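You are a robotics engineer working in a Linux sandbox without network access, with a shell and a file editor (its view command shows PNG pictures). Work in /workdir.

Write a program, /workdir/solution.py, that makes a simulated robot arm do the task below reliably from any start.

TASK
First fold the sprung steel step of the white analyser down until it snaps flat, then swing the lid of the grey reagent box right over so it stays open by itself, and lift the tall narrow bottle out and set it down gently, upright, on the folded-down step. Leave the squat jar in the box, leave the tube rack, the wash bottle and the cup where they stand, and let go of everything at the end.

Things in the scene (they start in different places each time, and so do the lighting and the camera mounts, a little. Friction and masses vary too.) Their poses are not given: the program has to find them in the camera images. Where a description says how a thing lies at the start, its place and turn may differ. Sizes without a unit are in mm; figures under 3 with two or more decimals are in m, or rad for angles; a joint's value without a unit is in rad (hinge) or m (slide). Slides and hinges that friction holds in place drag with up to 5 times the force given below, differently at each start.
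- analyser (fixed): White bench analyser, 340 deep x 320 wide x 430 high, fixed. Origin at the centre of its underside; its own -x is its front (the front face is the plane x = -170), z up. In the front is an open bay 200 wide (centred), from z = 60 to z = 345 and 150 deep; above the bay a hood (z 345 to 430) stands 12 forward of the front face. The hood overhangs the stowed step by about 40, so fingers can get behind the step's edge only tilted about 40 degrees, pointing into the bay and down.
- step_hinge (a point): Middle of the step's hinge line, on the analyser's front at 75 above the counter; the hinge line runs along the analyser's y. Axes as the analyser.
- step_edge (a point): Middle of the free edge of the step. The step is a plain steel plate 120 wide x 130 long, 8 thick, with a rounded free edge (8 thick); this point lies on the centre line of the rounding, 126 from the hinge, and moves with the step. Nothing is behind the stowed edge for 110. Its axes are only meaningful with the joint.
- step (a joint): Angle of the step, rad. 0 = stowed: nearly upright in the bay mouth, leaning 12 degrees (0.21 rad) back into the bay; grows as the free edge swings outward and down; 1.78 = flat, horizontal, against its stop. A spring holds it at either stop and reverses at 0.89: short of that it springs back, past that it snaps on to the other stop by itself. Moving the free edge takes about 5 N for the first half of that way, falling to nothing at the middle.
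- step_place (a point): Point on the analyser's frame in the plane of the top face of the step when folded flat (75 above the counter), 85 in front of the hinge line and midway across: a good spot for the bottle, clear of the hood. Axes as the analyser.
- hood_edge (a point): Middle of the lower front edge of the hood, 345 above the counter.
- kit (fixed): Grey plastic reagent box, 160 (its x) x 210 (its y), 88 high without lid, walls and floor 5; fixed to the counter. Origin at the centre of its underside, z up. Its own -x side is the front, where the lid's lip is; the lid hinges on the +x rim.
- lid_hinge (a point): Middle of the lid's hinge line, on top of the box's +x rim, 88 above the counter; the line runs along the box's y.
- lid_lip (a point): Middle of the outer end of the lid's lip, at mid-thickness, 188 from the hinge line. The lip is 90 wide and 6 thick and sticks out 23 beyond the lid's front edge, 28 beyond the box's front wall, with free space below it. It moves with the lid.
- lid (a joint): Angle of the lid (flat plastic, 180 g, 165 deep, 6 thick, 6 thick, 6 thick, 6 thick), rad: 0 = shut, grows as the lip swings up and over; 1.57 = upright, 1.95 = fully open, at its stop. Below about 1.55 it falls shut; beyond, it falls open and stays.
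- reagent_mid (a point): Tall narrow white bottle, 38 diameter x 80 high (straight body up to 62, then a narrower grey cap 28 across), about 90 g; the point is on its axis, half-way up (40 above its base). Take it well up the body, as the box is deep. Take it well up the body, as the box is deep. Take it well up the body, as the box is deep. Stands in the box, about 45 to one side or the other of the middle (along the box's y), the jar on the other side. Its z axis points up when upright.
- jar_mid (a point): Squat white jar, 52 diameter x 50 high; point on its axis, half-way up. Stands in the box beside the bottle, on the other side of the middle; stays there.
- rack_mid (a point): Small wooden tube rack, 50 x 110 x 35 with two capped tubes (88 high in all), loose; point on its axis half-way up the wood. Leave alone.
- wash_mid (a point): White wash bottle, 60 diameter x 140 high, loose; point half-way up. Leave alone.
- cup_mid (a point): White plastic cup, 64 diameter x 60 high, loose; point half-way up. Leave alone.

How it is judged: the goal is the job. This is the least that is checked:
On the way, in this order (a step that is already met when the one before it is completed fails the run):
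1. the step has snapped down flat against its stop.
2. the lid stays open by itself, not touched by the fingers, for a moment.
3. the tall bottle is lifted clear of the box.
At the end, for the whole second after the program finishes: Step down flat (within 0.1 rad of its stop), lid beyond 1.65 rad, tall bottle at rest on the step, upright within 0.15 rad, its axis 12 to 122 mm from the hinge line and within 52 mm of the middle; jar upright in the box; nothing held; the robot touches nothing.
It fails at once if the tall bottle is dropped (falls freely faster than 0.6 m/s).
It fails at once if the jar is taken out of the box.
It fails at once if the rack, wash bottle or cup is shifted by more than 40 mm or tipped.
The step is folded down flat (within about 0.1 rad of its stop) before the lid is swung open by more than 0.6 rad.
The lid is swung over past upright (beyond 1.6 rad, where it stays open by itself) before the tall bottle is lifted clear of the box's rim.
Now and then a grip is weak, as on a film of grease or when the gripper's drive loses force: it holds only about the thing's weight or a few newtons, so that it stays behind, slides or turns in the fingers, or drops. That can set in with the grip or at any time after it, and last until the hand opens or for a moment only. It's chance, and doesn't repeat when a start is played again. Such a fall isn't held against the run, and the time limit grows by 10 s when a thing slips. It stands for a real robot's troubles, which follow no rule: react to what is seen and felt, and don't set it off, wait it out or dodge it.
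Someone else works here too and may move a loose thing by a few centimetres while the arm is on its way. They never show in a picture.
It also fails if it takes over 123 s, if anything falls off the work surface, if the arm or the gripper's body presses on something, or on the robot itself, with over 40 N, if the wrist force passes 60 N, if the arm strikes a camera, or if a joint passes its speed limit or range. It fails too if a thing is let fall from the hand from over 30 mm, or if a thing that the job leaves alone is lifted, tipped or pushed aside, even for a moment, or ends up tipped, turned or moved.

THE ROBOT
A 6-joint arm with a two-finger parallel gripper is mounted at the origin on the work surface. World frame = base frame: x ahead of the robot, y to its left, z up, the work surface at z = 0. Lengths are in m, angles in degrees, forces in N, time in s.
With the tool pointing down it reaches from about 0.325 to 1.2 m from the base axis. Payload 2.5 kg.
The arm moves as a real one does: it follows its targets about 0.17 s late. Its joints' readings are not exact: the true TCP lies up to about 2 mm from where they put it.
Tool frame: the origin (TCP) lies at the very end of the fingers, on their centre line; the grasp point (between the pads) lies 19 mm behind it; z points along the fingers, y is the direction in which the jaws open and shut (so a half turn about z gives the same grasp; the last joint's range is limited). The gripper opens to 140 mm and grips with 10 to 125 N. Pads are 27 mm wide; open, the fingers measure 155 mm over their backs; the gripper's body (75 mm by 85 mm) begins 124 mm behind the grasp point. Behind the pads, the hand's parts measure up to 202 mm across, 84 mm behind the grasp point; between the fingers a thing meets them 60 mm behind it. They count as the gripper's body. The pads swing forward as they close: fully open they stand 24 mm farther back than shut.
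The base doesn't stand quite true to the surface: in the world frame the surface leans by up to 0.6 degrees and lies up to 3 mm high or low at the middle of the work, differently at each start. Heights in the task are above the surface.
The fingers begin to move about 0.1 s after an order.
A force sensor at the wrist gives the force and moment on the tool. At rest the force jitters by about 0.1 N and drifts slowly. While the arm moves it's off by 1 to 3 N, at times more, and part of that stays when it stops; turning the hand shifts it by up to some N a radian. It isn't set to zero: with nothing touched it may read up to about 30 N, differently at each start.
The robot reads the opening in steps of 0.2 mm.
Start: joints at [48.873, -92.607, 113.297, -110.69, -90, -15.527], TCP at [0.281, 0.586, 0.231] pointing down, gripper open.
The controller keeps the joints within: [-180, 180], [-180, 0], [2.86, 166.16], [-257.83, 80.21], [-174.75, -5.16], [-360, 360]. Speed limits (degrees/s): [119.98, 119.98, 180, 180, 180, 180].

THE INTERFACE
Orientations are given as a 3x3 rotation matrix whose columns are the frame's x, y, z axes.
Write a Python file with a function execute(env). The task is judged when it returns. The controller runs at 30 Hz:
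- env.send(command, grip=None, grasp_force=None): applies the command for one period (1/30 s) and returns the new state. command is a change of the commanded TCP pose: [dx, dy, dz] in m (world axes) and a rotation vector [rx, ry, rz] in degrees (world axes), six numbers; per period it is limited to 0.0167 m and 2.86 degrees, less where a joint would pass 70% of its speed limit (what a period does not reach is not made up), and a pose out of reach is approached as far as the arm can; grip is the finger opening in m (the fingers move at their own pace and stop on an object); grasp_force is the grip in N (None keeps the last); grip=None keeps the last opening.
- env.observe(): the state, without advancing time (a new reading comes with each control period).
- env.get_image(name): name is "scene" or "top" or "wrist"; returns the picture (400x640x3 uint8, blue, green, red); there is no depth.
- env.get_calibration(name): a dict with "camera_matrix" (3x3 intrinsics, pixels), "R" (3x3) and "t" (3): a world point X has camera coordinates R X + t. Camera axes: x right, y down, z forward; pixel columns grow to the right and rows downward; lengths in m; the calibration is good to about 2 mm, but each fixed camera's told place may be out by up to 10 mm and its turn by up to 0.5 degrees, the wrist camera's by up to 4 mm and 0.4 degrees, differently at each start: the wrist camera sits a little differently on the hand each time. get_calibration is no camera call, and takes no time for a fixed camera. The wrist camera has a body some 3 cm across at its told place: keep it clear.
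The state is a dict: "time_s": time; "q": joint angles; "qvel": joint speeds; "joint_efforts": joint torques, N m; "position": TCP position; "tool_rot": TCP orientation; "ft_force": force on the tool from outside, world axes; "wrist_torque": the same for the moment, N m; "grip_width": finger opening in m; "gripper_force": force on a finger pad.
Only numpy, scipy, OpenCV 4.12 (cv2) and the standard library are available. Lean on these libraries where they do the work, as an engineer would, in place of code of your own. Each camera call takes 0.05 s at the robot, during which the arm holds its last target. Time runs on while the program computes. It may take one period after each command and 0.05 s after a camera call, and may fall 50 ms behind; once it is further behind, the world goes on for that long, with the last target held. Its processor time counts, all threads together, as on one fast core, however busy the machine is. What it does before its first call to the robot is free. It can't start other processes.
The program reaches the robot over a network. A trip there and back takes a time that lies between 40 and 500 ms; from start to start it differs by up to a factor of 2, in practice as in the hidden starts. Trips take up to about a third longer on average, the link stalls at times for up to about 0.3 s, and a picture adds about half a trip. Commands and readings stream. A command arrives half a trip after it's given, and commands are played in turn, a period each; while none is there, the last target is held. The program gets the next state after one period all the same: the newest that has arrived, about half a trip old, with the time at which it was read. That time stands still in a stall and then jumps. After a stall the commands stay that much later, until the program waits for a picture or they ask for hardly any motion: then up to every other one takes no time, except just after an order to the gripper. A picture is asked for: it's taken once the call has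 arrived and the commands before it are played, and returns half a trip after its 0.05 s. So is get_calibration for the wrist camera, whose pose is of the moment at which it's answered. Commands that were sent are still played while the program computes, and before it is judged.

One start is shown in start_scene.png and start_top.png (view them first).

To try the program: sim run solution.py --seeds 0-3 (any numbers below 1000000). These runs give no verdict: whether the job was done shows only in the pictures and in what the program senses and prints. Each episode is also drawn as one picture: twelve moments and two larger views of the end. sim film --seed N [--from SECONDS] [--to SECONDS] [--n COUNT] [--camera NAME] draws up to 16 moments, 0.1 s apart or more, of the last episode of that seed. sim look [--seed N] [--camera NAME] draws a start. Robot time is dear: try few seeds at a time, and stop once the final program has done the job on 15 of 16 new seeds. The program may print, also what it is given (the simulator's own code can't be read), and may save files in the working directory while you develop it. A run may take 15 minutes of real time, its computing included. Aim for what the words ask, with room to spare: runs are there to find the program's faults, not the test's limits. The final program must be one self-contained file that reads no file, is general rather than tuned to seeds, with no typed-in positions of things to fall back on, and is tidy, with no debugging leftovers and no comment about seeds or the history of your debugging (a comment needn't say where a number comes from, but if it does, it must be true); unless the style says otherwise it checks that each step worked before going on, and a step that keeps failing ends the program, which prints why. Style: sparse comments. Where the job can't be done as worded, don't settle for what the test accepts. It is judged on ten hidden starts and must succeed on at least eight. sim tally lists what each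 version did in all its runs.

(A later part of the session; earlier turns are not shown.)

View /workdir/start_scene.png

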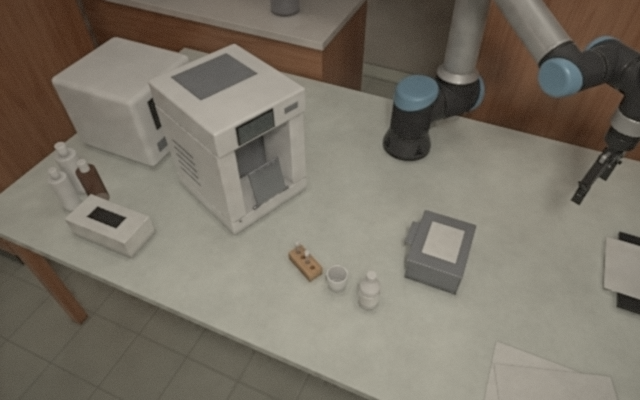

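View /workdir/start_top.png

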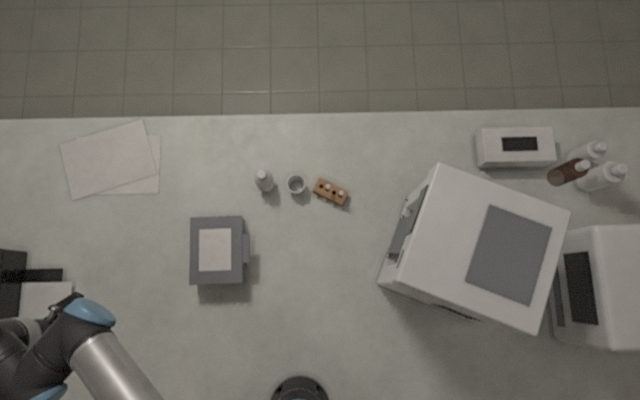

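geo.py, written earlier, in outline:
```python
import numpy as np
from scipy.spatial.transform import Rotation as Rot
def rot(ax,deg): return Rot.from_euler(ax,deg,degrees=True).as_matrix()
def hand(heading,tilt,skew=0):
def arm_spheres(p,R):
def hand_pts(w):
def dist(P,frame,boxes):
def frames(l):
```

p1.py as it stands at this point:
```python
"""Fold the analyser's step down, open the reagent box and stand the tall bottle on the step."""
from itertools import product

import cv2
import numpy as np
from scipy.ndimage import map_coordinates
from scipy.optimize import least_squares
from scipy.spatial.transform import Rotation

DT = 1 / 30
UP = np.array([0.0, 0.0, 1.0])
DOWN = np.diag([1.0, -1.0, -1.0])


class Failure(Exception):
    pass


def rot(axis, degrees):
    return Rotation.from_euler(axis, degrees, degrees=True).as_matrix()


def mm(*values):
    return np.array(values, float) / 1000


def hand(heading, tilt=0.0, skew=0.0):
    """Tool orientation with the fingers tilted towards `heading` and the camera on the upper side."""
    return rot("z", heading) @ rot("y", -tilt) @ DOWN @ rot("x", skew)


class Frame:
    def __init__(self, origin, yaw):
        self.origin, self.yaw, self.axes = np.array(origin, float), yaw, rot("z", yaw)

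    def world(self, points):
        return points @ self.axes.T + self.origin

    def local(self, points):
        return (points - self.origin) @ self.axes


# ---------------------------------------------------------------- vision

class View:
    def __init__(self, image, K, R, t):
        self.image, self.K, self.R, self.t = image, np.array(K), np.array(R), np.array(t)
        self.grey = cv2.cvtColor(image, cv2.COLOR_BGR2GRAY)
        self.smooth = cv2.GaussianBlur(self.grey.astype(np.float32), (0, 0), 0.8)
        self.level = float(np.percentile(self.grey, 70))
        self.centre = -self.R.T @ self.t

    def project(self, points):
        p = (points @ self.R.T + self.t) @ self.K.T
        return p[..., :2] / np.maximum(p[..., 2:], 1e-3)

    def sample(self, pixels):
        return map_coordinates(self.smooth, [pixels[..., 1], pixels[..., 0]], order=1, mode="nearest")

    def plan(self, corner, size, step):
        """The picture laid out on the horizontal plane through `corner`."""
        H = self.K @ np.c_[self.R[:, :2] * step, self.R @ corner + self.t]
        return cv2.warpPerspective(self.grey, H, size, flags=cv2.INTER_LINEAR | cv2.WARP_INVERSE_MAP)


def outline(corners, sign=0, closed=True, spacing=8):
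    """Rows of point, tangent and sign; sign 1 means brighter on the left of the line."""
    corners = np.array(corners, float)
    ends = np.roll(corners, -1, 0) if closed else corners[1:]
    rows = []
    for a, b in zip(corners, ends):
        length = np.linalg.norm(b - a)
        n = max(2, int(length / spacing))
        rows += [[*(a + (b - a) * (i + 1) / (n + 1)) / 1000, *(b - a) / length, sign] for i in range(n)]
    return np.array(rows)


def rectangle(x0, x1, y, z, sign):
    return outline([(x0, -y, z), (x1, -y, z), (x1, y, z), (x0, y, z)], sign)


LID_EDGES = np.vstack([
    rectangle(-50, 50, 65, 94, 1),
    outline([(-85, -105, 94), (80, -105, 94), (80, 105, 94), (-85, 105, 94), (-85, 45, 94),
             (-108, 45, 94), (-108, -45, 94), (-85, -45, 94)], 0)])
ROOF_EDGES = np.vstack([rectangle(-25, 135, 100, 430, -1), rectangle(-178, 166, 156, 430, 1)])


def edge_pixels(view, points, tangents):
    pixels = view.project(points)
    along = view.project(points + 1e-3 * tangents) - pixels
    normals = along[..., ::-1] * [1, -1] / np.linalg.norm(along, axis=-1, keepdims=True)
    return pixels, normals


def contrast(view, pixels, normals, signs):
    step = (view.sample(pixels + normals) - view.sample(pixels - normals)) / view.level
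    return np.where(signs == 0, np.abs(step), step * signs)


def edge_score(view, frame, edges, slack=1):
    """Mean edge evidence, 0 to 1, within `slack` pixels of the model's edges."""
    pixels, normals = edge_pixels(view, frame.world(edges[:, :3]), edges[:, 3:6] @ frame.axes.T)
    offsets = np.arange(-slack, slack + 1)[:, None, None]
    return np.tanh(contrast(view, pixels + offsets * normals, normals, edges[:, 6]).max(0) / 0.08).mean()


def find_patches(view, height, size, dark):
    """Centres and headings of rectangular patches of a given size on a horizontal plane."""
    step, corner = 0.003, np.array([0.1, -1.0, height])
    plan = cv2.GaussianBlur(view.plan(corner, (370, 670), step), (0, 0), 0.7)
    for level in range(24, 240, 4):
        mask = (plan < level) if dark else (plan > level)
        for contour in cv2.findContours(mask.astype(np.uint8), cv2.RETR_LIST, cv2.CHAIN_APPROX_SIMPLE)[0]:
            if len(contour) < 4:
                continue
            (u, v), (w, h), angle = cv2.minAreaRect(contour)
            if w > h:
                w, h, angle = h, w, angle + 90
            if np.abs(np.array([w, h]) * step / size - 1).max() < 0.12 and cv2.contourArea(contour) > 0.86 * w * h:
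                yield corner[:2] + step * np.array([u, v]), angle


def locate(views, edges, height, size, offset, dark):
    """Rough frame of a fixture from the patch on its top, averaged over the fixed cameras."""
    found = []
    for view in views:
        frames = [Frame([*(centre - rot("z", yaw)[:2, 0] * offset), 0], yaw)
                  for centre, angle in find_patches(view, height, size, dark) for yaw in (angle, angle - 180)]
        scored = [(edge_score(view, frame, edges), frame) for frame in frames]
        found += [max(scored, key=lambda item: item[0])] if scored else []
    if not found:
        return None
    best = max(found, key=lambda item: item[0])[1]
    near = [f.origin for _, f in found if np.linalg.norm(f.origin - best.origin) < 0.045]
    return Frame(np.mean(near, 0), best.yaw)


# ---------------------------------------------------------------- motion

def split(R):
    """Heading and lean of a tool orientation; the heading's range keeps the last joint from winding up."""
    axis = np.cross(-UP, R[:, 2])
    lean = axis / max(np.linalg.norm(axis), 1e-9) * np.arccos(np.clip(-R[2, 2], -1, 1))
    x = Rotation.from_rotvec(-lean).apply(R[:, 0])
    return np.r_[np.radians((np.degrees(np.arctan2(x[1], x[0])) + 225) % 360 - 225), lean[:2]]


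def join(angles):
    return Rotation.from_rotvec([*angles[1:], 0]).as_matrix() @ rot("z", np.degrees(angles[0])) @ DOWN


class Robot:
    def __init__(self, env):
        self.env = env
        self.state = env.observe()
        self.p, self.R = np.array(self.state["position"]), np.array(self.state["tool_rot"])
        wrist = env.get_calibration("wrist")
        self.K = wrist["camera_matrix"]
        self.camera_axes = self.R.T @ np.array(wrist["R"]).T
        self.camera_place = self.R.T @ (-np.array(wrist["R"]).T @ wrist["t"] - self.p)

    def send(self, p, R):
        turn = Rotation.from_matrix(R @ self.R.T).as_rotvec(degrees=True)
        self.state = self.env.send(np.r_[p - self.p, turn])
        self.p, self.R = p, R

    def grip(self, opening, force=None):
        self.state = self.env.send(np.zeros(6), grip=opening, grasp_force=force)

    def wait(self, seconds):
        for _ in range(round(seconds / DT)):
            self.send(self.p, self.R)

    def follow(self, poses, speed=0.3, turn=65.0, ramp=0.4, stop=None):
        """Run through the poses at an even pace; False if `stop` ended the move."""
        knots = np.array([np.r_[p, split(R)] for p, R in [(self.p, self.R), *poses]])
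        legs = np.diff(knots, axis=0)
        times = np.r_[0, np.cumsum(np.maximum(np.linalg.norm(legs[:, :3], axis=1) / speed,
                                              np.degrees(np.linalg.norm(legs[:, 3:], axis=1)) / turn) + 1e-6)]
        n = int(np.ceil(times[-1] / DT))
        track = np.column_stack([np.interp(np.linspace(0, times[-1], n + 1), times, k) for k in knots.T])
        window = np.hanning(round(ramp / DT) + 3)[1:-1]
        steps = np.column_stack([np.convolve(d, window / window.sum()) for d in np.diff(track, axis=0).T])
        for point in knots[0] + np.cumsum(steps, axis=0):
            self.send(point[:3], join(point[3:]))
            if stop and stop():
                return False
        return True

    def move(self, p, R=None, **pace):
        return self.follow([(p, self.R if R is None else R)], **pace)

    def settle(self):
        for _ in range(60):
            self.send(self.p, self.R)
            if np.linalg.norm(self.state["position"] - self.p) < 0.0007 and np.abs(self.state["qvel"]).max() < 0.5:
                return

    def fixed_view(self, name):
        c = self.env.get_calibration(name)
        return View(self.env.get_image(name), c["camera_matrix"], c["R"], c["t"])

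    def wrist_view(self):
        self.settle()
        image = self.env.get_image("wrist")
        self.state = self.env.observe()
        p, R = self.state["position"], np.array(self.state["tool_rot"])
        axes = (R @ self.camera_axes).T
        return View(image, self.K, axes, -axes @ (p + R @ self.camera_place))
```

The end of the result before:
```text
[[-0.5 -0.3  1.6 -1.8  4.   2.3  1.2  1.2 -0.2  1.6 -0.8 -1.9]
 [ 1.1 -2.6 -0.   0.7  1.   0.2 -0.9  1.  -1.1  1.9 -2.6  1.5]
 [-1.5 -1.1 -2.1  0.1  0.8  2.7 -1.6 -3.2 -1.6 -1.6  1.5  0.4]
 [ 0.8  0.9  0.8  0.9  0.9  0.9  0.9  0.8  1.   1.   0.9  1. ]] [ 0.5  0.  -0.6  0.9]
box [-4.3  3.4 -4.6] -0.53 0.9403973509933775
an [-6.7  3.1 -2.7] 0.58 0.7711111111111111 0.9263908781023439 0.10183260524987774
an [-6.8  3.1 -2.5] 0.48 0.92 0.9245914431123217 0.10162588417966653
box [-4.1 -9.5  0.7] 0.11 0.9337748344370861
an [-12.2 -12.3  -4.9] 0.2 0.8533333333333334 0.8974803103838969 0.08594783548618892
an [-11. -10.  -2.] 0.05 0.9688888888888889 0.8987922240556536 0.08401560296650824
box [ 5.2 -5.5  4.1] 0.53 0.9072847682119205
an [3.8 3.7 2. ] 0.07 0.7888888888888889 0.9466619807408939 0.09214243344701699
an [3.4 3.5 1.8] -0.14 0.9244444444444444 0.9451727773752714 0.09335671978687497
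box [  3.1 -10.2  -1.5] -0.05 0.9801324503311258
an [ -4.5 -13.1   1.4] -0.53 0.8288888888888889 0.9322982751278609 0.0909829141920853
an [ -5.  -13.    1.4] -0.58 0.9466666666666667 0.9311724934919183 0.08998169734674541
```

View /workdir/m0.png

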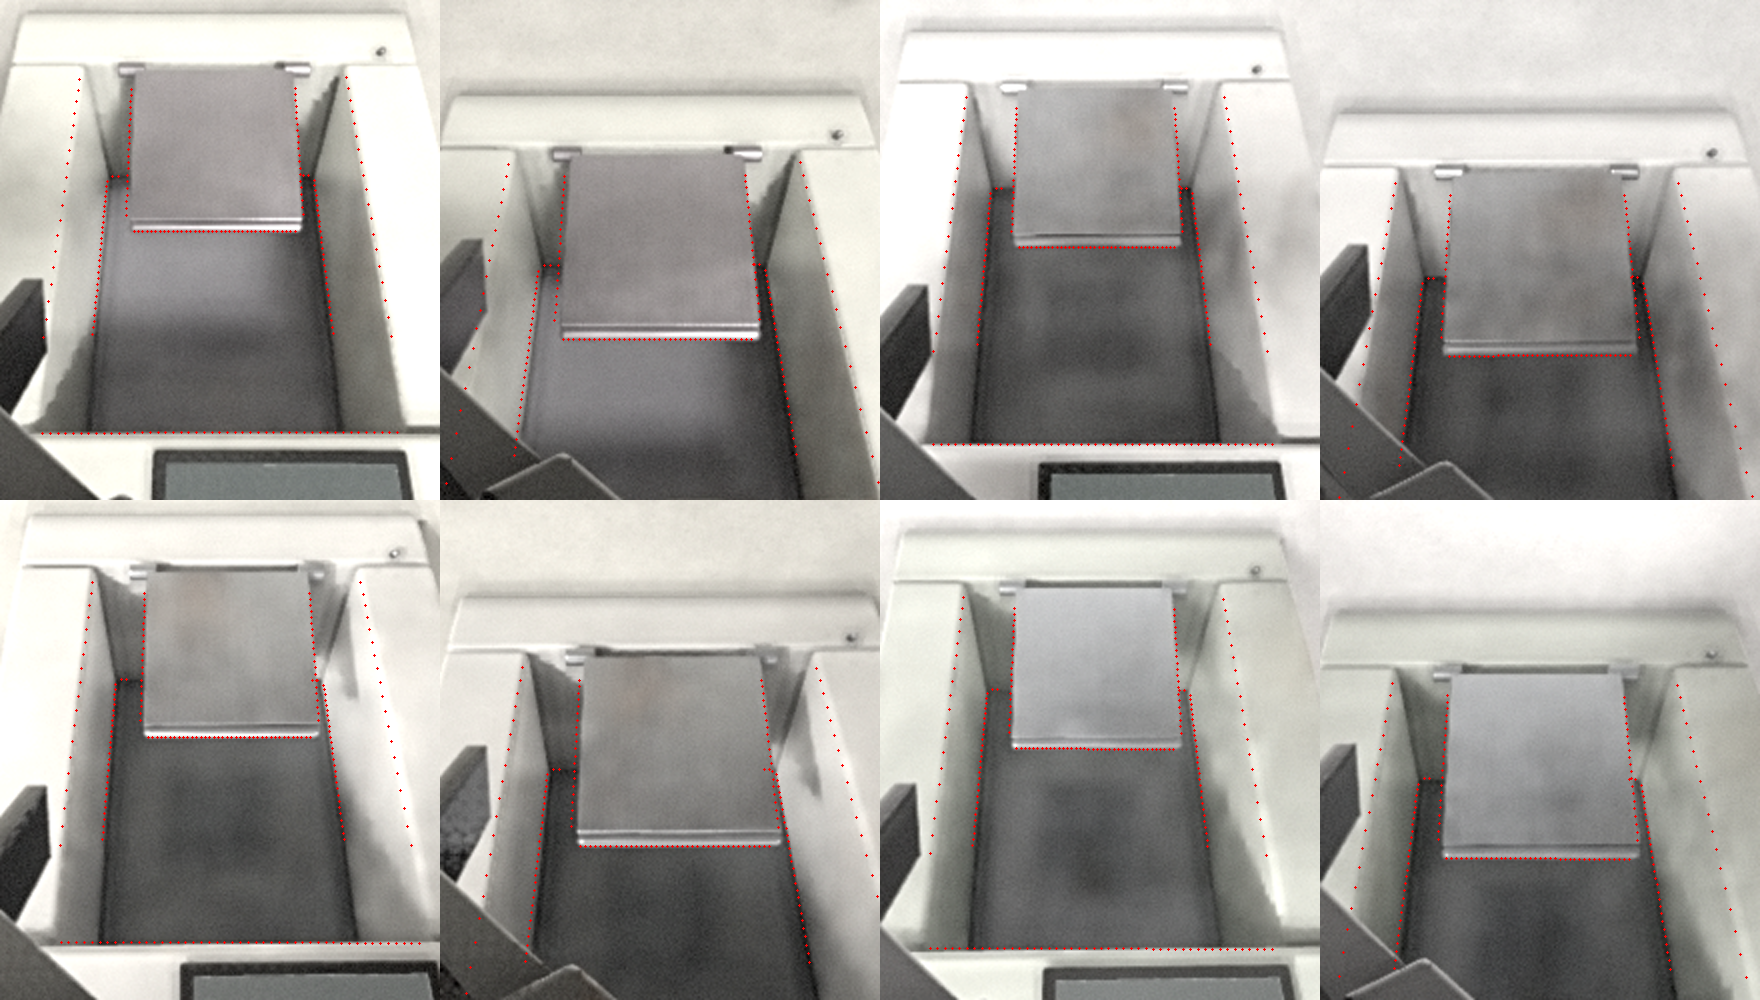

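```bash
cd /workdir; python3 - <<'E'
s=open('p1.py').read()
a=s.index('# ---------------------------------------------------------------- motion')
open('p1.py','w').write(s[:a].rstrip()+'\n'); open('p3.py','w').write('\n\n'+s[a:])
E
cat > p4.py <<'E'


# ---------------------------------------------------------------- clearance

# Solids as (x0, x1, y0, y1, z0, z1) in mm in their fixture's frame.
ANALYSER = [(-170, 170, -160, -100, 0, 430), (-170, 170, 100, 160, 0, 430), (-20, 170, -160, 160, 0, 430),
            (-182, 170, -160, 160, 345, 430), (-170, 170, -160, 160, 0, 60)]
WALLS = [(-80, -75, -105, 105, 0, 88), (75, 80, -105, 105, 0, 88),
         (-80, 80, -105, -100, 0, 88), (-80, 80, 100, 105, 0, 88)]
OPEN_LID = [(80 + 6.2 * i, 92 + 6.2 * i, -105, 105, 88 + 15.5 * i, 104 + 15.5 * i) for i in range(12)]
# Space kept free because loose things may stand there.
BEFORE_STEP = [(-600, -320, -300, 300, 0, 80)]
BESIDE_BOX = [(-300, 100, -400, -135, 0, 140), (-300, 100, 135, 400, 0, 140)]


def setback(opening):
    """How far the fingertips stand behind the TCP."""
    return 0.1 * (1 - np.sqrt(1 - (opening / 0.2 - 0.05) ** 2))


@cache
def hand_hull(opening):
    """Points on the outside of the fingers, linkage, body and camera, in the tool frame."""
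    half, points = opening * 500, []
    for s in range(0, 245, 8):
        if s < 66:
            corners = [(13.5, half), (13.5, half + 7.5)]
        elif s < 135:
            corners = [(18, half * (135 - s) / 70), (14, np.interp(s, [65, 85, 135], [half + 20, half + 31, 63]))]
        else:
            corners = [(37.5, 0), (37.5, 42.5), (20, 63 if s < 200 else 42.5)]
        back = s + 1000 * setback(opening) * (s < 135)
        points += [(a * x, b * y, -back) for x, y in corners for a in (-1, 1) for b in (-1, 1)]
    points += list(product((55, 95), (-39, 1), (-244, -204)))
    return np.array(points) / 1000


def arm_axes(p, R):
    """Points along the forearm and wrist links (50 mm in radius), and the shoulder-to-wrist span."""
    wrist = p - 0.3596 * R[:, 2]
    base = np.arctan2(wrist[1], wrist[0]) - np.arcsin(min(1, 0.174 / np.hypot(*wrist[:2])))
    side = np.array([-np.sin(base), np.cos(base), 0])
    link = np.cross(side, R[:, 2])
    knee = wrist + 0.12 * link / np.linalg.norm(link)
    end, shoulder = knee - 0.174 * side, 0.181 * UP
    span = np.linalg.norm(end - shoulder)
    ahead, along = (end - shoulder) / span, (span ** 2 + 0.613 ** 2 - 0.572 ** 2) / (2 * span)
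    elbow = shoulder + along * ahead + np.sqrt(max(0, 0.613 ** 2 - along ** 2)) * np.cross(ahead, side)
    links = [(elbow + 0.039 * side, end + 0.039 * side, 20), (end, knee + 0.01 * side, 8),
             (knee + 0.25 * (knee - wrist), wrist, 6), (wrist - 0.02 * R[:, 2], wrist + 0.07 * R[:, 2], 4)]
    return np.vstack([np.linspace(*link) for link in links]), span


def distance(points, frame, solids):
    limits, local = np.array(solids)[:, None] / 1000, frame.local(points)
    gaps = np.maximum(limits[..., 0::2] - local, local - limits[..., 1::2])
    return (np.linalg.norm(gaps.clip(0), axis=2) + gaps.max(2).clip(max=0)).min()


def clearance(poses, opening, obstacles):
    """Least gap between the robot and the (frame, solids) obstacles, or its own arm, over the poses."""
    hands, arms, gaps = [], [], []
    for p, R in poses:
        axes, span = arm_axes(p, R)
        hands.append(hand_hull(opening) @ R.T + p)
        arms.append(axes)
        camera = np.linalg.norm(axes[:28] - hands[-1][-8:].mean(0), axis=1).min()
        gaps += [span - 0.27, 1.15 - span, camera - 0.065]
    hands, arms = np.vstack(hands), np.vstack(arms)
    for frame, solids in obstacles:
        gaps += [distance(hands, frame, solids), distance(arms, frame, solids) - 0.05]
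    return min(gaps)


def lean_axes(tilt):
    """Along the fingers and square to them, upwards, for a hand tilted in a fixture's x-z plane."""
    a = np.radians(tilt)
    return np.array([np.sin(a), 0, -np.cos(a)]), np.array([np.cos(a), 0, np.sin(a)])


def step_path(analyser, tilt, skew, offset, roll):
    """The open jaws straddle the step, and the far pad draws its edge out along the arc."""
    def pose(tip, tilt):
        R = hand(analyser.yaw, tilt, skew) @ rot("z", roll)
        centre = tip / 1000 - lean_axes(tilt)[1] * STRADDLE / 2
        return analyser.world(centre) + setback(STRADDLE) * R[:, 2], R

    def hooked(lean, gap, depth, tilt):
        along, square = lean_axes(tilt)
        return pose(swing((126, offset, -4), lean) + (4 + gap) * square + depth * along, tilt)

    # While the pad meets the step at a shallow angle the edge may only slide towards the tip, or it would wedge.
    pull = [hooked(-12, 6, 34, tilt), hooked(-12, 0, 25, tilt), hooked(0, 0, 22, tilt - 2),
            hooked(12, 0, 20, tilt - 6), hooked(25, 0, 20, tilt - 12),
            pose(swing((107, offset, 0), 39), tilt - 18), pose(swing((110, offset, 0), 52), tilt - 24)]
    p, R = pull[0]
    return [(p - 0.11 * R[:, 2], R), *pull]


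def lid_path(box, tilt, skew, offset):
    """The shut fingers reach under the lip, carry it up and push the lid past upright."""
    R = hand(box.yaw, tilt, skew)
    along, square = lean_axes(tilt)

    def pose(corner):
        return box.world((corner - 13.5 * square) / 1000), R

    def on_lid(angle, radius):
        a = np.radians(angle)
        return np.array([80 - radius * np.cos(a), offset, 88 + radius * np.sin(a)])

    under = np.array([-91, offset, 88 - 24 / np.tan(np.radians(tilt))])
    depth = 17 / np.sin(np.radians(tilt))
    return [pose(under + [-22, 0, 130]), pose(under + [-22, 0, 0]), pose(under),
            *[pose(on_lid(a, 188) + along * np.interp(a, [0, 20, 45], [depth, 30, 24])) for a in range(0, 61, 10)],
            *[pose(on_lid(a, 164)) for a in (70, 80, 90, 100)]]
E
cat > p5.py <<'E'


# ---------------------------------------------------------------- the job

class Job:
    def __init__(self, env):
        self.robot = Robot(env)

    def survey(self):
        robot = self.robot
        for _ in range(TRIES):
            views = [robot.fixed_view(name) for name in ("top", "scene")]
            self.analyser = locate(views, ROOF_EDGES, 0.43, mm(160, 200), 0.055, dark=True)
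            self.box = locate(views, LID_EDGES, 0.094, mm(100, 130), 0, dark=False)
            if self.analyser and self.box:
                break
        else:
            raise Failure("the analyser or the reagent box was not found")
        robot.calibrate_camera()
        view = self.look_at_box([(robot.p + 0.06 * UP, robot.R)])
        self.box, found = fit_edges([view], self.box, LID_EDGES, 0.024)
        print('box',found,self.box.origin,self.box.yaw)
        if found < 0.6:
            raise Failure("the reagent box is not where the fixed cameras put it")
        view = self.look_at_bay([(robot.p + 0.06 * UP, robot.R)])
        self.analyser, found = fit_edges([view], self.analyser, np.vstack([BAY_EDGES, STOWED_EDGES]), 0.024)
        print('an',found,self.analyser.origin,self.analyser.yaw)
        if found < 0.6:
            raise Failure("the analyser's bay is not where the fixed cameras put it")

    def look_at_box(self, via=()):
        self.robot.grip(OPEN)
        self.robot.follow([*via, (self.box.world(mm(-75, -10, 210)), hand(self.box.yaw))])
        return self.robot.wrist_view()

    def look_at_bay(self, via=()):
        self.robot.follow([*via, (self.analyser.world(mm(-300, 0, 320)), hand(self.analyser.yaw + 180, -45))])
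        return self.robot.wrist_view()

    def best(self, options, what):
        """The plan with the most room among (score, plan) options."""
        score, plan = max(options, key=lambda option: option[0])
        print(what,'room',round(score,4),self.robot.state['time_s'])
        if score < 0.002:
            raise Failure(f"there is no room to {what}")
        return plan

    def fold_step(self):
        robot = self.robot
        obstacles = [(self.analyser, ANALYSER + BEFORE_STEP)]
        for _ in range(TRIES):
            paths = [step_path(self.analyser, *choice)
                     for choice in product((35, 40), range(-10, 31, 5), (-25, 0, 25), (90, -90))]
            path = self.best([(clearance(p[:2] + p[3::2], STRADDLE, obstacles), p) for p in paths], "reach the step")
            robot.grip(STRADDLE, 30)
            robot.follow(path[:1])
            robot.settle()
            free = robot.guard(15)
            if robot.follow(path[1:2], speed=0.08, stop=free):
                robot.follow(path[2:], speed=0.05, stop=robot.guard(30))
            robot.wait(0.3)
            robot.grip(OPEN)
            view = self.look_at_bay([(robot.p - 0.06 * robot.R[:, 2], robot.R)])
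            print('step',edge_score(view,self.analyser,FLAT_EDGES,3),edge_score(view,self.analyser,STOWED_EDGES,3))
            return

    def open_lid(self):
        robot = self.robot
        obstacles = [(self.analyser, ANALYSER), (self.box, BESIDE_BOX)]
        options = []
        for tilt, skew, offset in product((25, 20), range(-30, 31, 10), (0, -20, 20)):
            path = lid_path(self.box, tilt, skew, offset)
            room = min(clearance(path[:3], 0, obstacles), 0.035)
            options.append((room - 1e-4 * (abs(skew) + abs(offset) / 4) - 1e-3 * (25 - tilt), path))
        path = self.best(options, "reach the lid")
        robot.grip(0, 30)
        robot.follow([(path[0][0] + 0.1 * UP, path[0][1]), path[0]])
        robot.settle()
        if robot.follow(path[1:2], speed=0.12, stop=robot.guard(12)) and robot.follow(path[2:3], speed=0.04, stop=robot.guard(12)):
            robot.follow(path[3:], speed=0.1, stop=robot.guard(20))
        robot.wait(0.3)
        view = self.look_at_box([(robot.p + self.box.axes @ mm(-80, 0, 10), robot.R)])


def execute(env):
    job = Job(env)
    try:
        job.survey()
        job.fold_step()
        job.open_lid()
        r=job.robot
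        for h in (-90,90):
            r.follow([(job.box.world(mm(0,0,170)),hand(job.box.yaw+h,25))]); r.wrist_view()
    except Failure as failure:
        print("Stopped:", failure)
E
python3 - <<'E'
s=open('p1.py').read()
s=s.replace("from itertools","from functools import cache\nfrom itertools").replace("DOWN = np.diag([1.0, -1.0, -1.0])\n","DOWN = np.diag([1.0, -1.0, -1.0])\nOPEN, STRADDLE = 0.14, 0.10\nTRIES = 3\n")
open('p1.py','w').write(s)
s=open('p3.py').read()
s=s.replace("    def fixed_view",'''    def guard(self, limit):
        """A test for the wrist force having changed by more than `limit`."""
        start = np.array(self.state["ft_force"])
        return lambda: np.linalg.norm(self.state["ft_force"] - start) > limit

    def calibrate_camera(self):
        """Correct the wrist camera's place by where it sees the open fingertips."""
        axes = self.camera_axes.T
        view = View(self.env.get_image("wrist"), self.K, axes, -axes @ self.camera_place)
        shift, found = fit_edges([view], Frame(np.zeros(3), 0), FINGER_EDGES, 0, turn=False)
        if found > 0.6 and np.linalg.norm(shift.origin) < 0.008:
            self.camera_place = self.camera_place - shift.origin

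    def fixed_view''')
open('p3.py','w').write(s)
E
cat > dbg.py <<'E'


_execute = execute
def execute(env):
    import pickle
    np.set_printoptions(precision=4, suppress=True)
    L = dict(states=[], views=[], job=None)
    send, wv, ji = Robot.send, Robot.wrist_view, Job.__init__
    def send2(self, p, R):
        send(self, p, R); L['states'].append((p, R, self.state))
    def wv2(self):
        v = wv(self); L['views'].append((v.image, v.K, v.R, v.t, self.state)); return v
    def ji2(self, env):
        L['job'] = self; ji(self, env)
    Robot.send, Robot.wrist_view, Job.__init__ = send2, wv2, ji2
    try:
        _execute(env)
    finally:
        Robot.send, Robot.wrist_view, Job.__init__ = send, wv, ji
        j = L.pop('job'); L['an'] = (j.analyser.origin, j.analyser.yaw); L['box'] = (j.box.origin, j.box.yaw)
        name = 'r%d_%d' % (round(j.box.origin[0] * 100), round(j.box.yaw * 10))
        L['end'] = [(env.get_image(n), env.get_calibration(n)) for n in ('top', 'scene')]
        pickle.dump(L, open(f'/workdir/d/{name}.pkl', 'wb')); print('log', name)
E
cat > mk.sh <<'E'
cat p1.py p2.py p3.py p4.py p5.py > solution.py; cat solution.py dbg.py > dev.py
E
sh mk.sh
cat > t4.py <<'E'
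exec(open('solution.py').read())
import geo,time
for l in geo.LAY:
    (ao,_),(bo,_)=geo.frames(l); a=Frame(ao,l[2]-180); b=Frame(bo,l[5]); t=time.time()
    ob=[(a,ANALYSER+BEFORE_STEP)]
    r=sorted([(round(clearance(p[:2]+p[3::2],.1,ob),4),c) for c in product((35,40,45),range(-30,36,5),(-25,0,25),(90,-90)) for p in [step_path(a,*c)]])[::-1]
    p=step_path(a,*r[0][1])
    print(r[0],[x for x in r if x[1][0]==40][0],[round(clearance([x],.1,ob)*1e3) for x in p],round(time.time()-t,2))
    print('     ',max((round(min(.035,clearance(lid_path(b,*c)[:3],0,[(a,ANALYSER),(b,BESIDE_BOX)]))-1e-4*(abs(c[1])+abs(c[2])/4)-1e-3*(25-c[0]),4),c) for c in product((25,20),range(-30,31,10),(0,-20,20))))
E
python3 t4.py
```

```text
(np.float64(0.0266), (40, 30, 25, 90)) (np.float64(0.0266), (40, 30, 25, 90)) [28, 30, 32, 31, 30, 31, 32, 27] 0.49
      (0.0345, (25, 0, 20))
(np.float64(0.0331), (40, 0, -25, -90)) (np.float64(0.0331), (40, 0, -25, -90)) [37, 44, 49, 60, 62, 43, 38, 33] 0.49
      (0.035, (25, 0, 0))
(np.float64(0.0308), (40, 10, -25, 90)) (np.float64(0.0308), (40, 10, -25, 90)) [34, 33, 38, 40, 45, 41, 36, 31] 0.49
      (0.0345, (25, 0, -20))
(np.float64(0.0278), (40, 20, 0, 90)) (np.float64(0.0278), (40, 20, 0, 90)) [30, 28, 27, 30, 34, 35, 34, 29] 0.49
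      (0.035, (25, 0, 0))
(np.float64(0.0287), (40, 20, 0, 90)) (np.float64(0.0287), (40, 20, 0, 90)) [30, 31, 39, 42, 47, 39, 34, 29] 0.49
      (0.035, (25, 0, 0))
(np.float64(0.0266), (40, 30, 25, 90)) (np.float64(0.0266), (40, 30, 25, 90)) [28, 30, 37, 36, 35, 37, 32, 27] 0.49
      (0.035, (25, 0, 0))
(np.float64(0.0273), (40, 20, 0, 90)) (np.float64(0.0273), (40, 20, 0, 90)) [30, 27, 26, 28, 31, 32, 31, 29] 0.5
      (0.0325, (25, -20, -20))
(np.float64(0.0315), (40, 5, -25, 90)) (np.float64(0.0315), (40, 5, -25, 90)) [33, 31, 35, 37, 44, 42, 37, 32] 0.51
      (0.034, (25, -10, 0))
(np.float64(0.0287), (40, 20, 0, 90)) (np.float64(0.0287), (40, 20, 0, 90)) [30, 31, 34, 38, 42, 39, 34, 29] 0.5
      (0.035, (25, 0, 0))
(np.float64(0.0287), (40, 20, 0, 90)) (np.float64(0.0287), (40, 20, 0, 90)) [30, 31, 37, 40, 44, 39, 34, 29] 0.49
      (0.035, (25, 0, 0))
(np.float64(0.0199), (45, 20, -25, 90)) (np.float64(0.0196), (40, 35, 25, 90)) [27, 21, 20, 22, 25, 26, 25, 20] 0.49
      (np.float64(0.0306), (25, 0, 20))
(np.float64(0.0196), (40, 35, 25, 90)) (np.float64(0.0196), (40, 35, 25, 90)) [22, 20, 27, 27, 26, 25, 25, 26] 0.5
      (0.0345, (25, 0, -20))
(np.float64(0.0331), (40, 0, 25, -90)) (np.float64(0.0331), (40, 0, 25, -90)) [37, 37, 43, 57, 62, 43, 38, 33] 0.48
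      (np.float64(0.0028), (25, 30, 20))
(np.float64(0.0331), (40, 0, -25, -90)) (np.float64(0.0331), (40, 0, -25, -90)) [37, 36, 42, 54, 61, 43, 38, 33] 0.5
      (0.0345, (25, 0, 20))
```

```bash
cd /workdir; sed -i 's/product((35, 40), range(-10, 31, 5)/product((40,), range(-10, 36, 5)/' p5.py; sed -i 's/^BESIDE_BOX.*/BESIDE_BOX = [(-300, 100, -400, -150, 0, 125), (-300, 100, 150, 400, 0, 125)]/' p4.py; sh mk.sh; sim run dev.py --seeds 0-1
```

```text
seed 0: ran (40.02 s, 0.33 s of it while the program computed)
  peaks (forces smoothed over 0.04 s; joint_speed as a share of its limit): {'wrist_N': 7.0, 'joint_speed': 0.37}
  printed:
    box 0.9139072847682119 [0.5878 0.2737 0.004 ] 92.67684992648651
    an 0.9333333333333333 [ 0.5234 -0.4352  0.0017] -115.15285421656222
    reach the step room 0.0266 7.6917
    step 0.9497218668437682 0.22417590303604937
    reach the lid room 0.034 19.05
    log r59_927
seed 1: ran (41.06 s, 0.27 s of it while the program computed)
  peaks (forces smoothed over 0.04 s; joint_speed as a share of its limit): {'wrist_N': 8.11, 'joint_speed': 0.38}
  printed:
    box 0.9602649006622517 [ 0.5452  0.2462 -0.0012] 83.50863712875483
    an 0.9511111111111111 [ 0.4569 -0.4373  0.0011] -93.81768650357446
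    reach the step room 0.0331 8.0083
    step 0.8927547235758235 0.14593061106526511
    reach the lid room 0.035 19.625
    log r55_835
seed 0 drawn, picture: /workdir/pics/film_18_0.png
seed 1 drawn, picture: /workdir/pics/film_18_1.png
2 run
```

View /workdir/pics/film_18_0.png

```bash
cd /workdir; python3 -c "
import glob,pickle,cv2,numpy as np
Ls=[pickle.load(open(f,'rb')) for f in sorted(glob.glob('d/r*'))]
cv2.imwrite('m0.png',cv2.convertScaleAbs(np.hstack([np.vstack([w[0] for w in L['views'][2:]]) for L in Ls]),alpha=1.4))
np.set_printoptions(precision=1,suppress=True)
L=Ls[1];f0=L['states'][0][2]['ft_force']
for p,R,s in L['states'][::8]:
  if 9<s['time_s']<31: print(round(s['time_s'],1),s['position']*1e3,s['ft_force']-f0,round(s['grip_width']*1e3,1),round(s['gripper_force'],1))
"
```

View /workdir/m0.png

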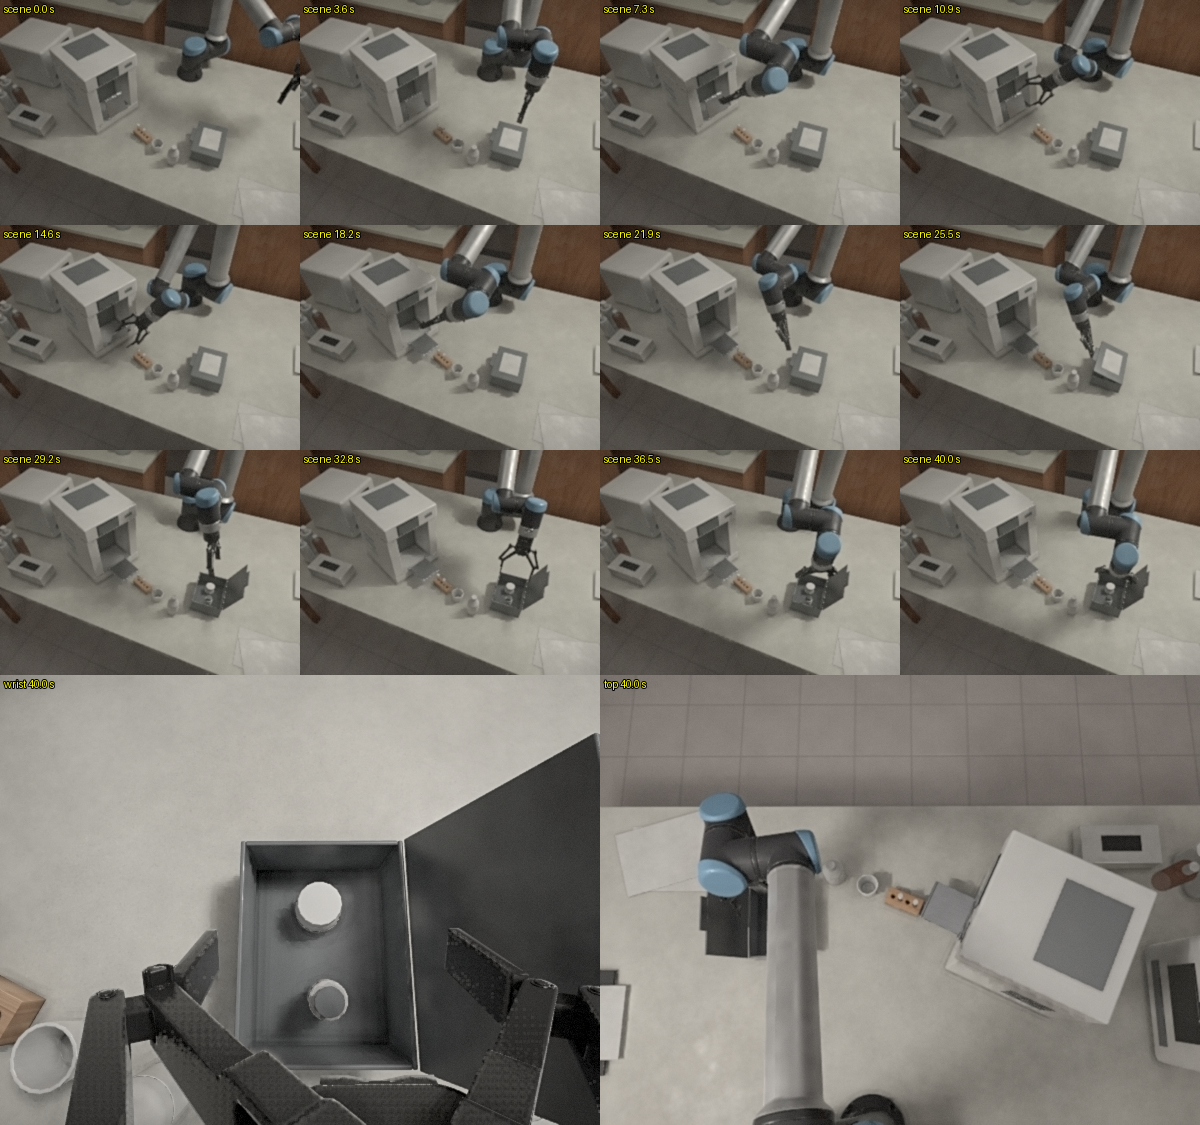

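```text
9.0 [ 625.9 -192.6  278.6] [ 0.9 -1.3  0.1] 100.1 0.0
9.3 [ 614.7 -205.9  257.5] [ 1.8 -1.5 -1.3] 100.1 0.0
9.6 [ 603.5 -219.2  236.3] [ 2.3 -1.8 -0.4] 100.1 0.0
9.8 [ 593.5 -230.2  218.5] [ 1.6 -1.9 -0.4] 100.1 0.0
10.1 [ 591.1 -232.8  215. ] [ 1.8 -1.8  0.5] 100.1 0.0
10.4 [ 591.1 -233.   214.9] [ 1.8 -2.   0.5] 100.1 0.0
10.6 [ 591.1 -233.   214.9] [ 1.9 -1.9  0.6] 100.1 0.0
10.9 [ 592.6 -237.6  210.7] [ 2.  -1.9  0.8] 100.1 0.0
11.2 [ 596.6 -251.   198.2] [ 1.1 -1.3  0.2] 100.1 0.0
11.4 [ 601.1 -266.   184.3] [ 1.8 -2.8 -0.7] 100.1 0.0
11.7 [ 605.6 -281.   170.4] [ 1.5 -2.7  1.2] 100.1 0.0
12.0 [ 610.1 -296.   156.5] [ 2.4 -2.1  0.2] 100.1 0.0
12.2 [ 613.9 -308.6  144.8] [ 1.8 -2.2  0.5] 100.1 0.0
12.5 [ 614.8 -311.3  142.1] [ 1.6 -1.7  0.5] 100.1 0.0
12.8 [ 617.5 -305.9  143.6] [ 1.4 -2.   0.6] 100.1 0.0
13.0 [ 622.7 -295.   146.3] [ 0.2 -7.5  0.3] 100.1 1.9
13.3 [ 628.2 -283.2  148.3] [-0.1 -6.7 -0.2] 100.1 1.9
13.6 [ 633.7 -271.3  149.5] [-0.4 -6.4  0.1] 100.1 1.9
13.8 [ 639.4 -259.3  149.4] [-0.8 -6.6 -0. ] 100.1 1.8
14.1 [ 645.  -247.4  148.6] [-0.8 -5.6  1.2] 100.1 1.8
14.4 [ 650.7 -235.8  146.6] [-1.8 -3.1  6.2] 100.1 2.4
14.6 [ 656.4 -224.   143.6] [ 0.3 -3.4  4.8] 100.1 1.7
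14.9 [ 661.8 -212.5  139.8] [ 0.9 -3.7  3.6] 100.1 1.3
15.2 [ 667.  -201.   135.2] [ 1.5 -2.8  0.9] 100.1 0.5
15.4 [ 672.1 -189.9  129.9] [ 2.2 -1.9  1. ] 100.1 0.0
15.7 [ 677.  -179.5  124.4] [ 2.  -2.4  0.4] 100.1 0.0
16.0 [ 679.1 -174.8  121.9] [ 1.5 -2.   0.9] 100.1 0.0
16.3 [ 679.3 -174.5  121.7] [ 1.6 -2.   0.9] 102.4 0.0
16.5 [ 674.8 -169.2  131.7] [ 1.9 -2.  -0.1] 139.9 0.0
16.8 [ 660.9 -153.1  172.8] [ 1.  -1.4  1.1] 139.9 0.0
17.1 [ 657.1 -152.2  202.8] [ 2.  -2.9  0.9] 139.9 0.0
17.3 [ 655.5 -154.6  229.7] [ 0.7 -0.7 -0.4] 139.9 0.0
17.6 [ 654.1 -157.2  256.4] [ 1.  -0.3 -1.4] 139.9 0.0
17.9 [ 652.7 -159.8  283.2] [ 1.1  0.  -1.5] 139.9 0.0
18.1 [ 651.5 -162.4  309.1] [-0.  -0.7 -1.6] 139.9 0.0
18.4 [ 651.1 -163.5  320.7] [-0.  -0.4 -0.9] 139.9 0.0
19.2 [ 650.9 -163.6  321.7] [-0.2 -0.5 -1.4] 139.9 0.0
19.4 [ 650.9 -163.6  321.7] [-0.3 -0.5 -1.4] 139.9 0.0
19.7 [ 649.3 -156.2  319.9] [ 0.4 -1.5 -2.6] 80.2 0.0
20.0 [ 639.3 -105.2  310. ] [-0.1 -1.8 -0.4] 13.5 0.0
20.2 [626.7 -36.6 297.3] [-1.7 -0.3 -0.7] 0.0 0.0
20.5 [614.2  33.4 284.5] [-1.9 -0.6  0.1] 0.0 0.0
20.8 [601.8 102.8 271.1] [-2.5  0.   0.1] 0.0 0.0
21.0 [595.1 143.4 232.3] [-2.2  0.3  1.1] 0.0 0.0
21.3 [593.6 148.4 176. ] [-1.2  0.9 -1.1] 0.0 0.0
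21.6 [593.6 148.7 165.3] [-0.8  0.3  0.5] 0.0 0.0
21.8 [593.6 148.7 164.8] [-0.9  0.1  0.7] 0.0 0.0
22.1 [593.7 148.6 164.3] [-0.9 -0.2  1.4] 0.0 0.0
22.4 [593.8 148.6 149. ] [-1.1  1.   0.9] 0.0 0.0
22.6 [593.8 148.6 119. ] [-1.9 -0.7  1.1] 0.0 0.0
22.9 [593.8 148.6  87.5] [-1.1  0.6  1. ] 0.0 0.0
23.2 [593.8 148.6  56.2] [-1.8  0.4  0.7] 0.0 0.0
23.4 [593.5 148.7  37. ] [-0.9  0.1  0.7] 0.0 0.0
23.7 [593.6 149.8  34.9] [-1.4 -0.3  1. ] 0.0 0.0
24.0 [593.3 157.4  34.8] [-0.6 -0.4  0.7] 0.0 0.0
24.2 [592.8 166.9  34.8] [-0.5  0.3  0.8] 0.0 0.0
24.5 [592.6 170.4  34.9] [-1.  -0.2  0.7] 0.0 0.0
24.8 [592.5 170.7  42.9] [-1.5 -0.4  0. ] 0.0 0.0
25.0 [592.6 170.9  66.8] [-0.6 -0.5 -1.3] 0.0 0.4
25.3 [592.6 172.7  93.3] [-1. -1.  0.] 0.0 0.4
25.6 [592.4 177.6 119.4] [-0.4 -0.8 -0.7] 0.0 0.3
25.8 [592.  186.3 144.4] [-0.6 -0.7  0.3] 0.0 0.3
26.1 [591.4 198.5 168. ] [-0.7 -0.8  0.8] 0.0 0.3
26.4 [590.7 213.9 189.6] [-0.7 -1.4  0.2] 0.0 0.3
26.6 [589.8 232.5 208.5] [-1.2  0.3  0.3] 0.0 0.3
26.9 [588.9 253.9 224.1] [-0.8 -0.2 -0.2] 0.0 0.3
27.2 [587.8 277.5 236.3] [-1.1 -1.4  1.3] -0.0 0.3
27.4 [586.6 302.6 244.7] [-0.8 -1.   1.3] -0.0 0.2
27.7 [585.4 328.8 248.9] [-1.  -0.3  0.8] -0.0 0.1
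28.0 [584.1 354.8 248.9] [-0.6 -0.3  0.6] -0.0 0.1
28.3 [583.3 369.  247.8] [-1.3  0.2  0.5] -0.0 0.0
28.5 [583.3 369.9 247.8] [-0.8 -0.   0.8] -0.0 0.0
28.8 [583.6 361.7 248.7] [-1.1  1.   1.2] 59.8 0.0
29.1 [587.3 306.5 252.1] [-0.7 -1.4  2.2] 126.6 0.0
29.3 [594.4 245.3 234.4] [-0.3  0.1  2.2] 139.9 0.0
29.6 [600.3 205.7 216.4] [-1.2  0.8 -1.2] 139.9 0.0
29.9 [601.3 199.7 214.1] [-1.   0.2 -0.1] 139.9 0.0
30.7 [601.3 199.3 214. ] [-0.9  0.1  0.1] 139.9 0.0
30.9 [601.3 199.5 213.9] [-0.7 -0.2  0.2] 139.9 0.0
```

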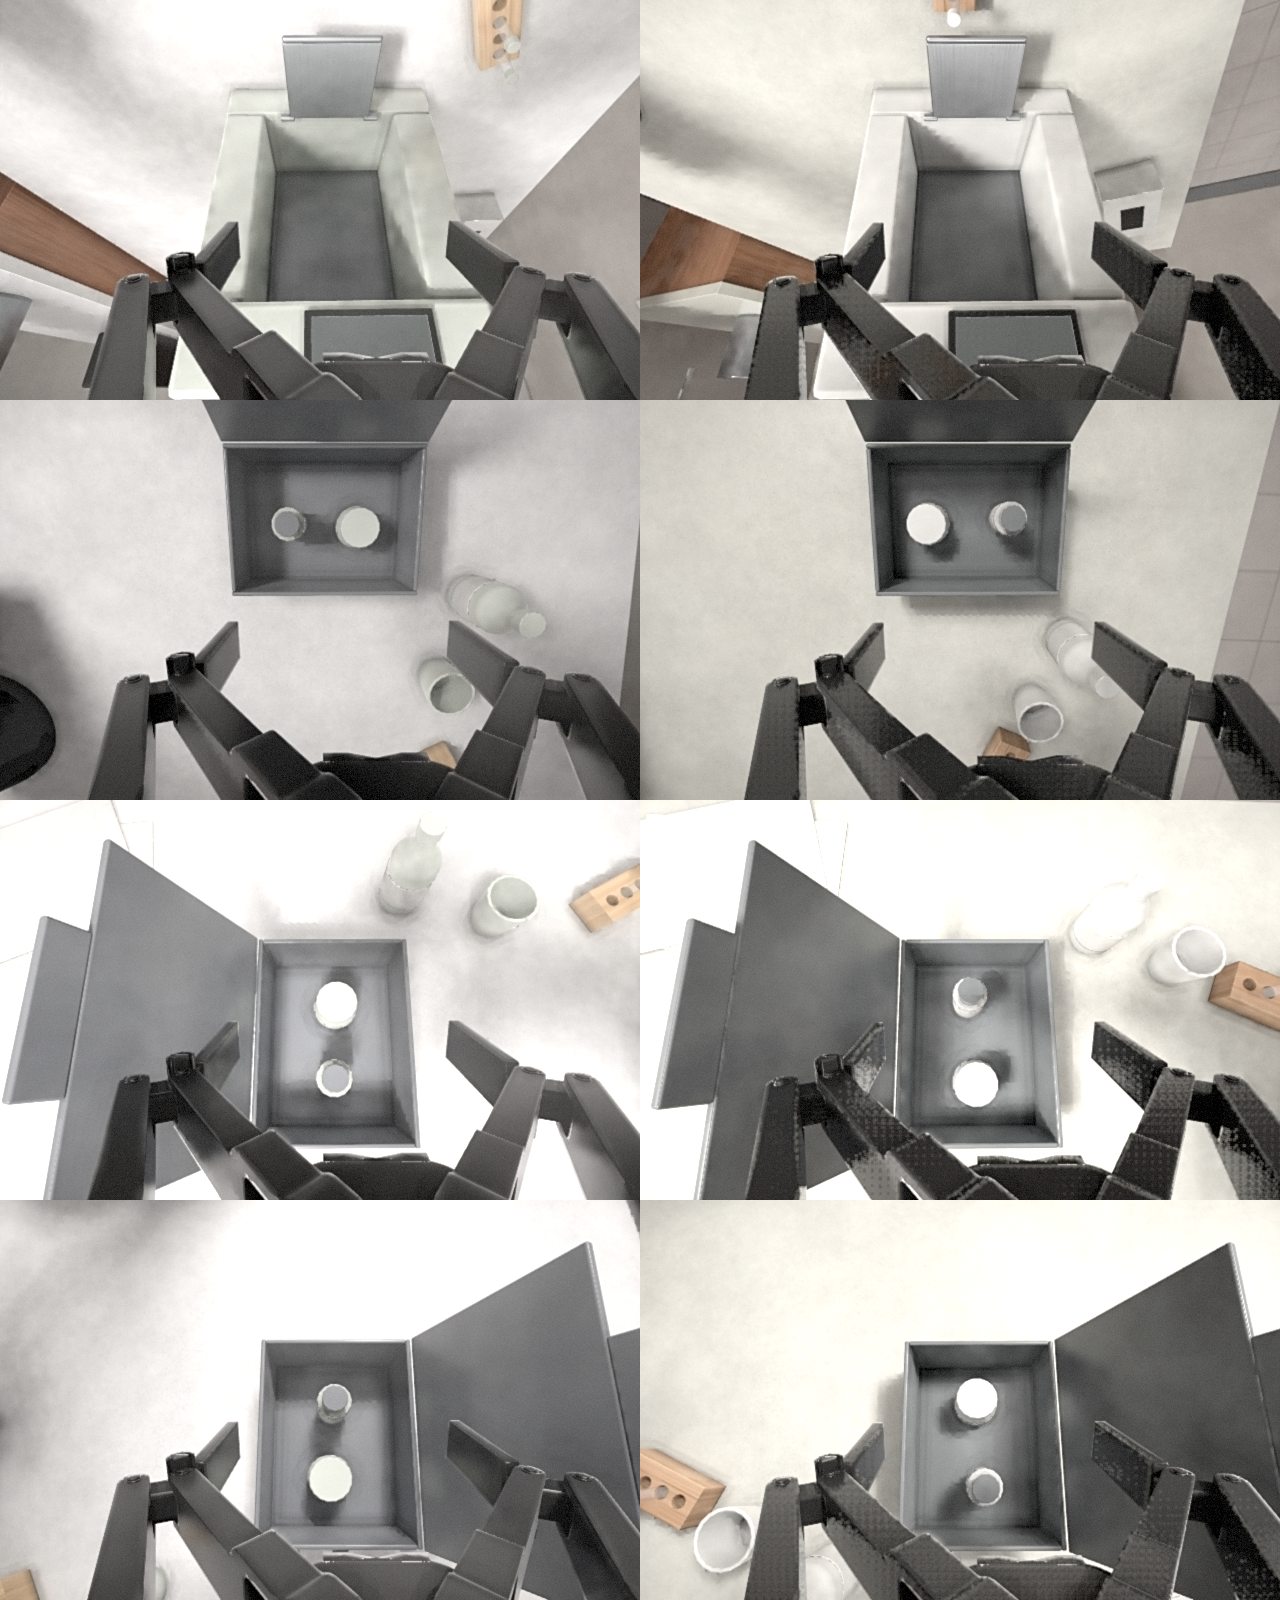

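```bash
cd /workdir; cat > p2b.py <<'E'


def unit(v):
    return v / np.maximum(np.linalg.norm(v, axis=-1, keepdims=True), 1e-9)


def bottle_score(view, middles, axes):
    """How well the picture shows the bottle's outline and grey cap, for each pose."""
    middles, axes = middles[:, None], axes[:, None]
    sight = (view.centre - middles) * 1000
    high = (sight * axes).sum(-1, keepdims=True) + 40
    near = unit(sight - (high - 40) * axes)
    wide = (sight * near).sum(-1, keepdims=True)
    side = np.cross(axes, near)
    angles = np.linspace(0, 2 * np.pi, 16, endpoint=False)[:, None]
    c, s = np.cos(angles), np.sin(angles)

    def at(a, b, h):
        return middles + (a * near + b * side + (h - 40) * axes) / 1000

    facing = np.broadcast_to(c > -0.1, (len(middles), 16, 1))
    behind_cap = np.hypot(19 * c + wide * 14 / np.maximum(high - 62, 1), 19 * s) < 15
    points, strokes = [], []
    for r, h, seen in ((14, 80, facing | (high > 80)), (19, 62, facing | ((high > 62) & ~behind_cap)),
                       (19, 0, (facing & (wide > 19)) | (high < 0))):
        points.append(at(r * c, r * s, h))
        strokes.append((c * side - s * near) * r * np.pi / 8 * seen)
    for r, heights in ((19, np.arange(5, 62, 9)), (14, np.array([66, 75]))):
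        for sign in (-1, 1):
            points.append(at(0, sign * r, heights[:, None]))
            strokes.append(np.repeat(9 * axes, len(heights), 1))
    points, strokes = np.hstack(points), np.hstack(strokes)
    pixels = view.project(points)
    along = view.project(points + strokes / 1000) - pixels
    weight = np.linalg.norm(along, axis=-1)
    strength = contrast(view, pixels, unit(along)[..., ::-1] * [1, -1], 0)
    edges = (weight * strength / (strength + 0.06)).sum(1) / weight.sum(1)

    end_on = high - 80 > wide
    spread = np.array([-1.0, 0, 1])[:, None]
    cap = np.where(end_on, at(0, 7 * spread, 80), at(13, 5 * spread, 71))
    body = np.where(end_on, at(16.5 * np.cos(spread), 16.5 * np.sin(spread), 62), at(18, 6 * spread, 48))
    cap, body = (view.sample(view.project(p)).mean(1) for p in (cap, body))
    return edges * (0.6 + 0.4 * np.clip((body - cap) / body / 0.15, -1, 1))


def best_bottle(view, middles, axes):
    scores = np.concatenate([bottle_score(view, middles[i:i + 2000], axes[i:i + 2000])
                             for i in range(0, len(middles), 2000)])
    i = np.argmax(scores)
    return Bottle(middles[i], axes[i], scores[i])


def grid(*ranges):
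    return np.array(list(product(*[np.arange(-reach, reach + 1e-9, step) for reach, step in ranges])))


def find_standing(view, frame, centre, reach, step=0.002):
    """The best upright bottle within `reach` (x, y) of a point on its support, in the frame's axes."""
    middle = centre + 0.04 * UP
    for ranges in (((reach[0], step), (reach[1], step), (0, 1)), ((0.003, 0.0005), (0.003, 0.0005), (0, 1))):
        middles = middle + grid(*ranges) @ frame.axes.T
        bottle = best_bottle(view, middles, np.tile(UP, (len(middles), 1)))
        middle = bottle.middle
    return bottle


def find_jar(view, box):
    spots = box.world(grid((0.05, 0.004), (0.076, 0.004), (0, 1)) + 0.055 * UP)
    ring = rot("z", np.arange(0, 360, 30)) @ mm(20, 0, 0)
    brightness = view.sample(view.project(spots[:, None] + np.vstack([ring, ring / 2])))
    return spots[np.argmax(np.percentile(brightness, 20, axis=1))]
E
sed -i 's/^from functools/from collections import namedtuple\nfrom functools/; s/^class Failure/Bottle = namedtuple("Bottle", "middle axis score")\n\n\nclass Failure/' p1.py
sed -i 's/p2.py/p2.py p2b.py/' mk.sh; sh mk.sh
cat > t5.py <<'E'
exec(open('solution.py').read())
import pickle,glob,time
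np.set_printoptions(precision=1,suppress=True)
for fn in sorted(glob.glob('d/r*')):
    L=pickle.load(open(fn,'rb')); box=Frame(*L['box'])
    for w in L['views'][3:]:
        v=View(*w[:4]); t=time.time(); b=find_standing(v,box,box.world(mm(0,0,5)),(.056,.082)); t=time.time()-t
        j=find_jar(v,box); o=find_standing(v,box,box.world(mm(0,-55*np.sign(box.local(b.middle)[1]),5)),(.056,.026))
        print(box.local(b.middle)*1e3,b.score,o.score,box.local(j)*1e3,t)
E
python3 t5.py
```

```text
[-8.5  7.  45. ] 0.3739091585993737 0.32331998007916085 [ -6. -40.  55.] 0.09702086448669434
[ 0.5 42.  45. ] 0.5706742898949064 0.2759954239415394 [ -2. -40.  55.] 0.09053730964660645
[-9.5  0.  45. ] 0.43706623361358643 0.38017822878847934 [ -6. -44.  55.] 0.0908503532409668
[  6. -49.  45.] 0.6976647954615035 0.4465423147976538 [ 2. 48. 55.] 0.08877849578857422
[  8. -48.  45.] 0.642345466451906 0.37087850989766263 [ 2. 48. 55.] 0.08870267868041992
[  6.  -50.5  45. ] 0.6876576989103653 0.3341558850516663 [ 2. 48. 55.] 0.08833599090576172
```

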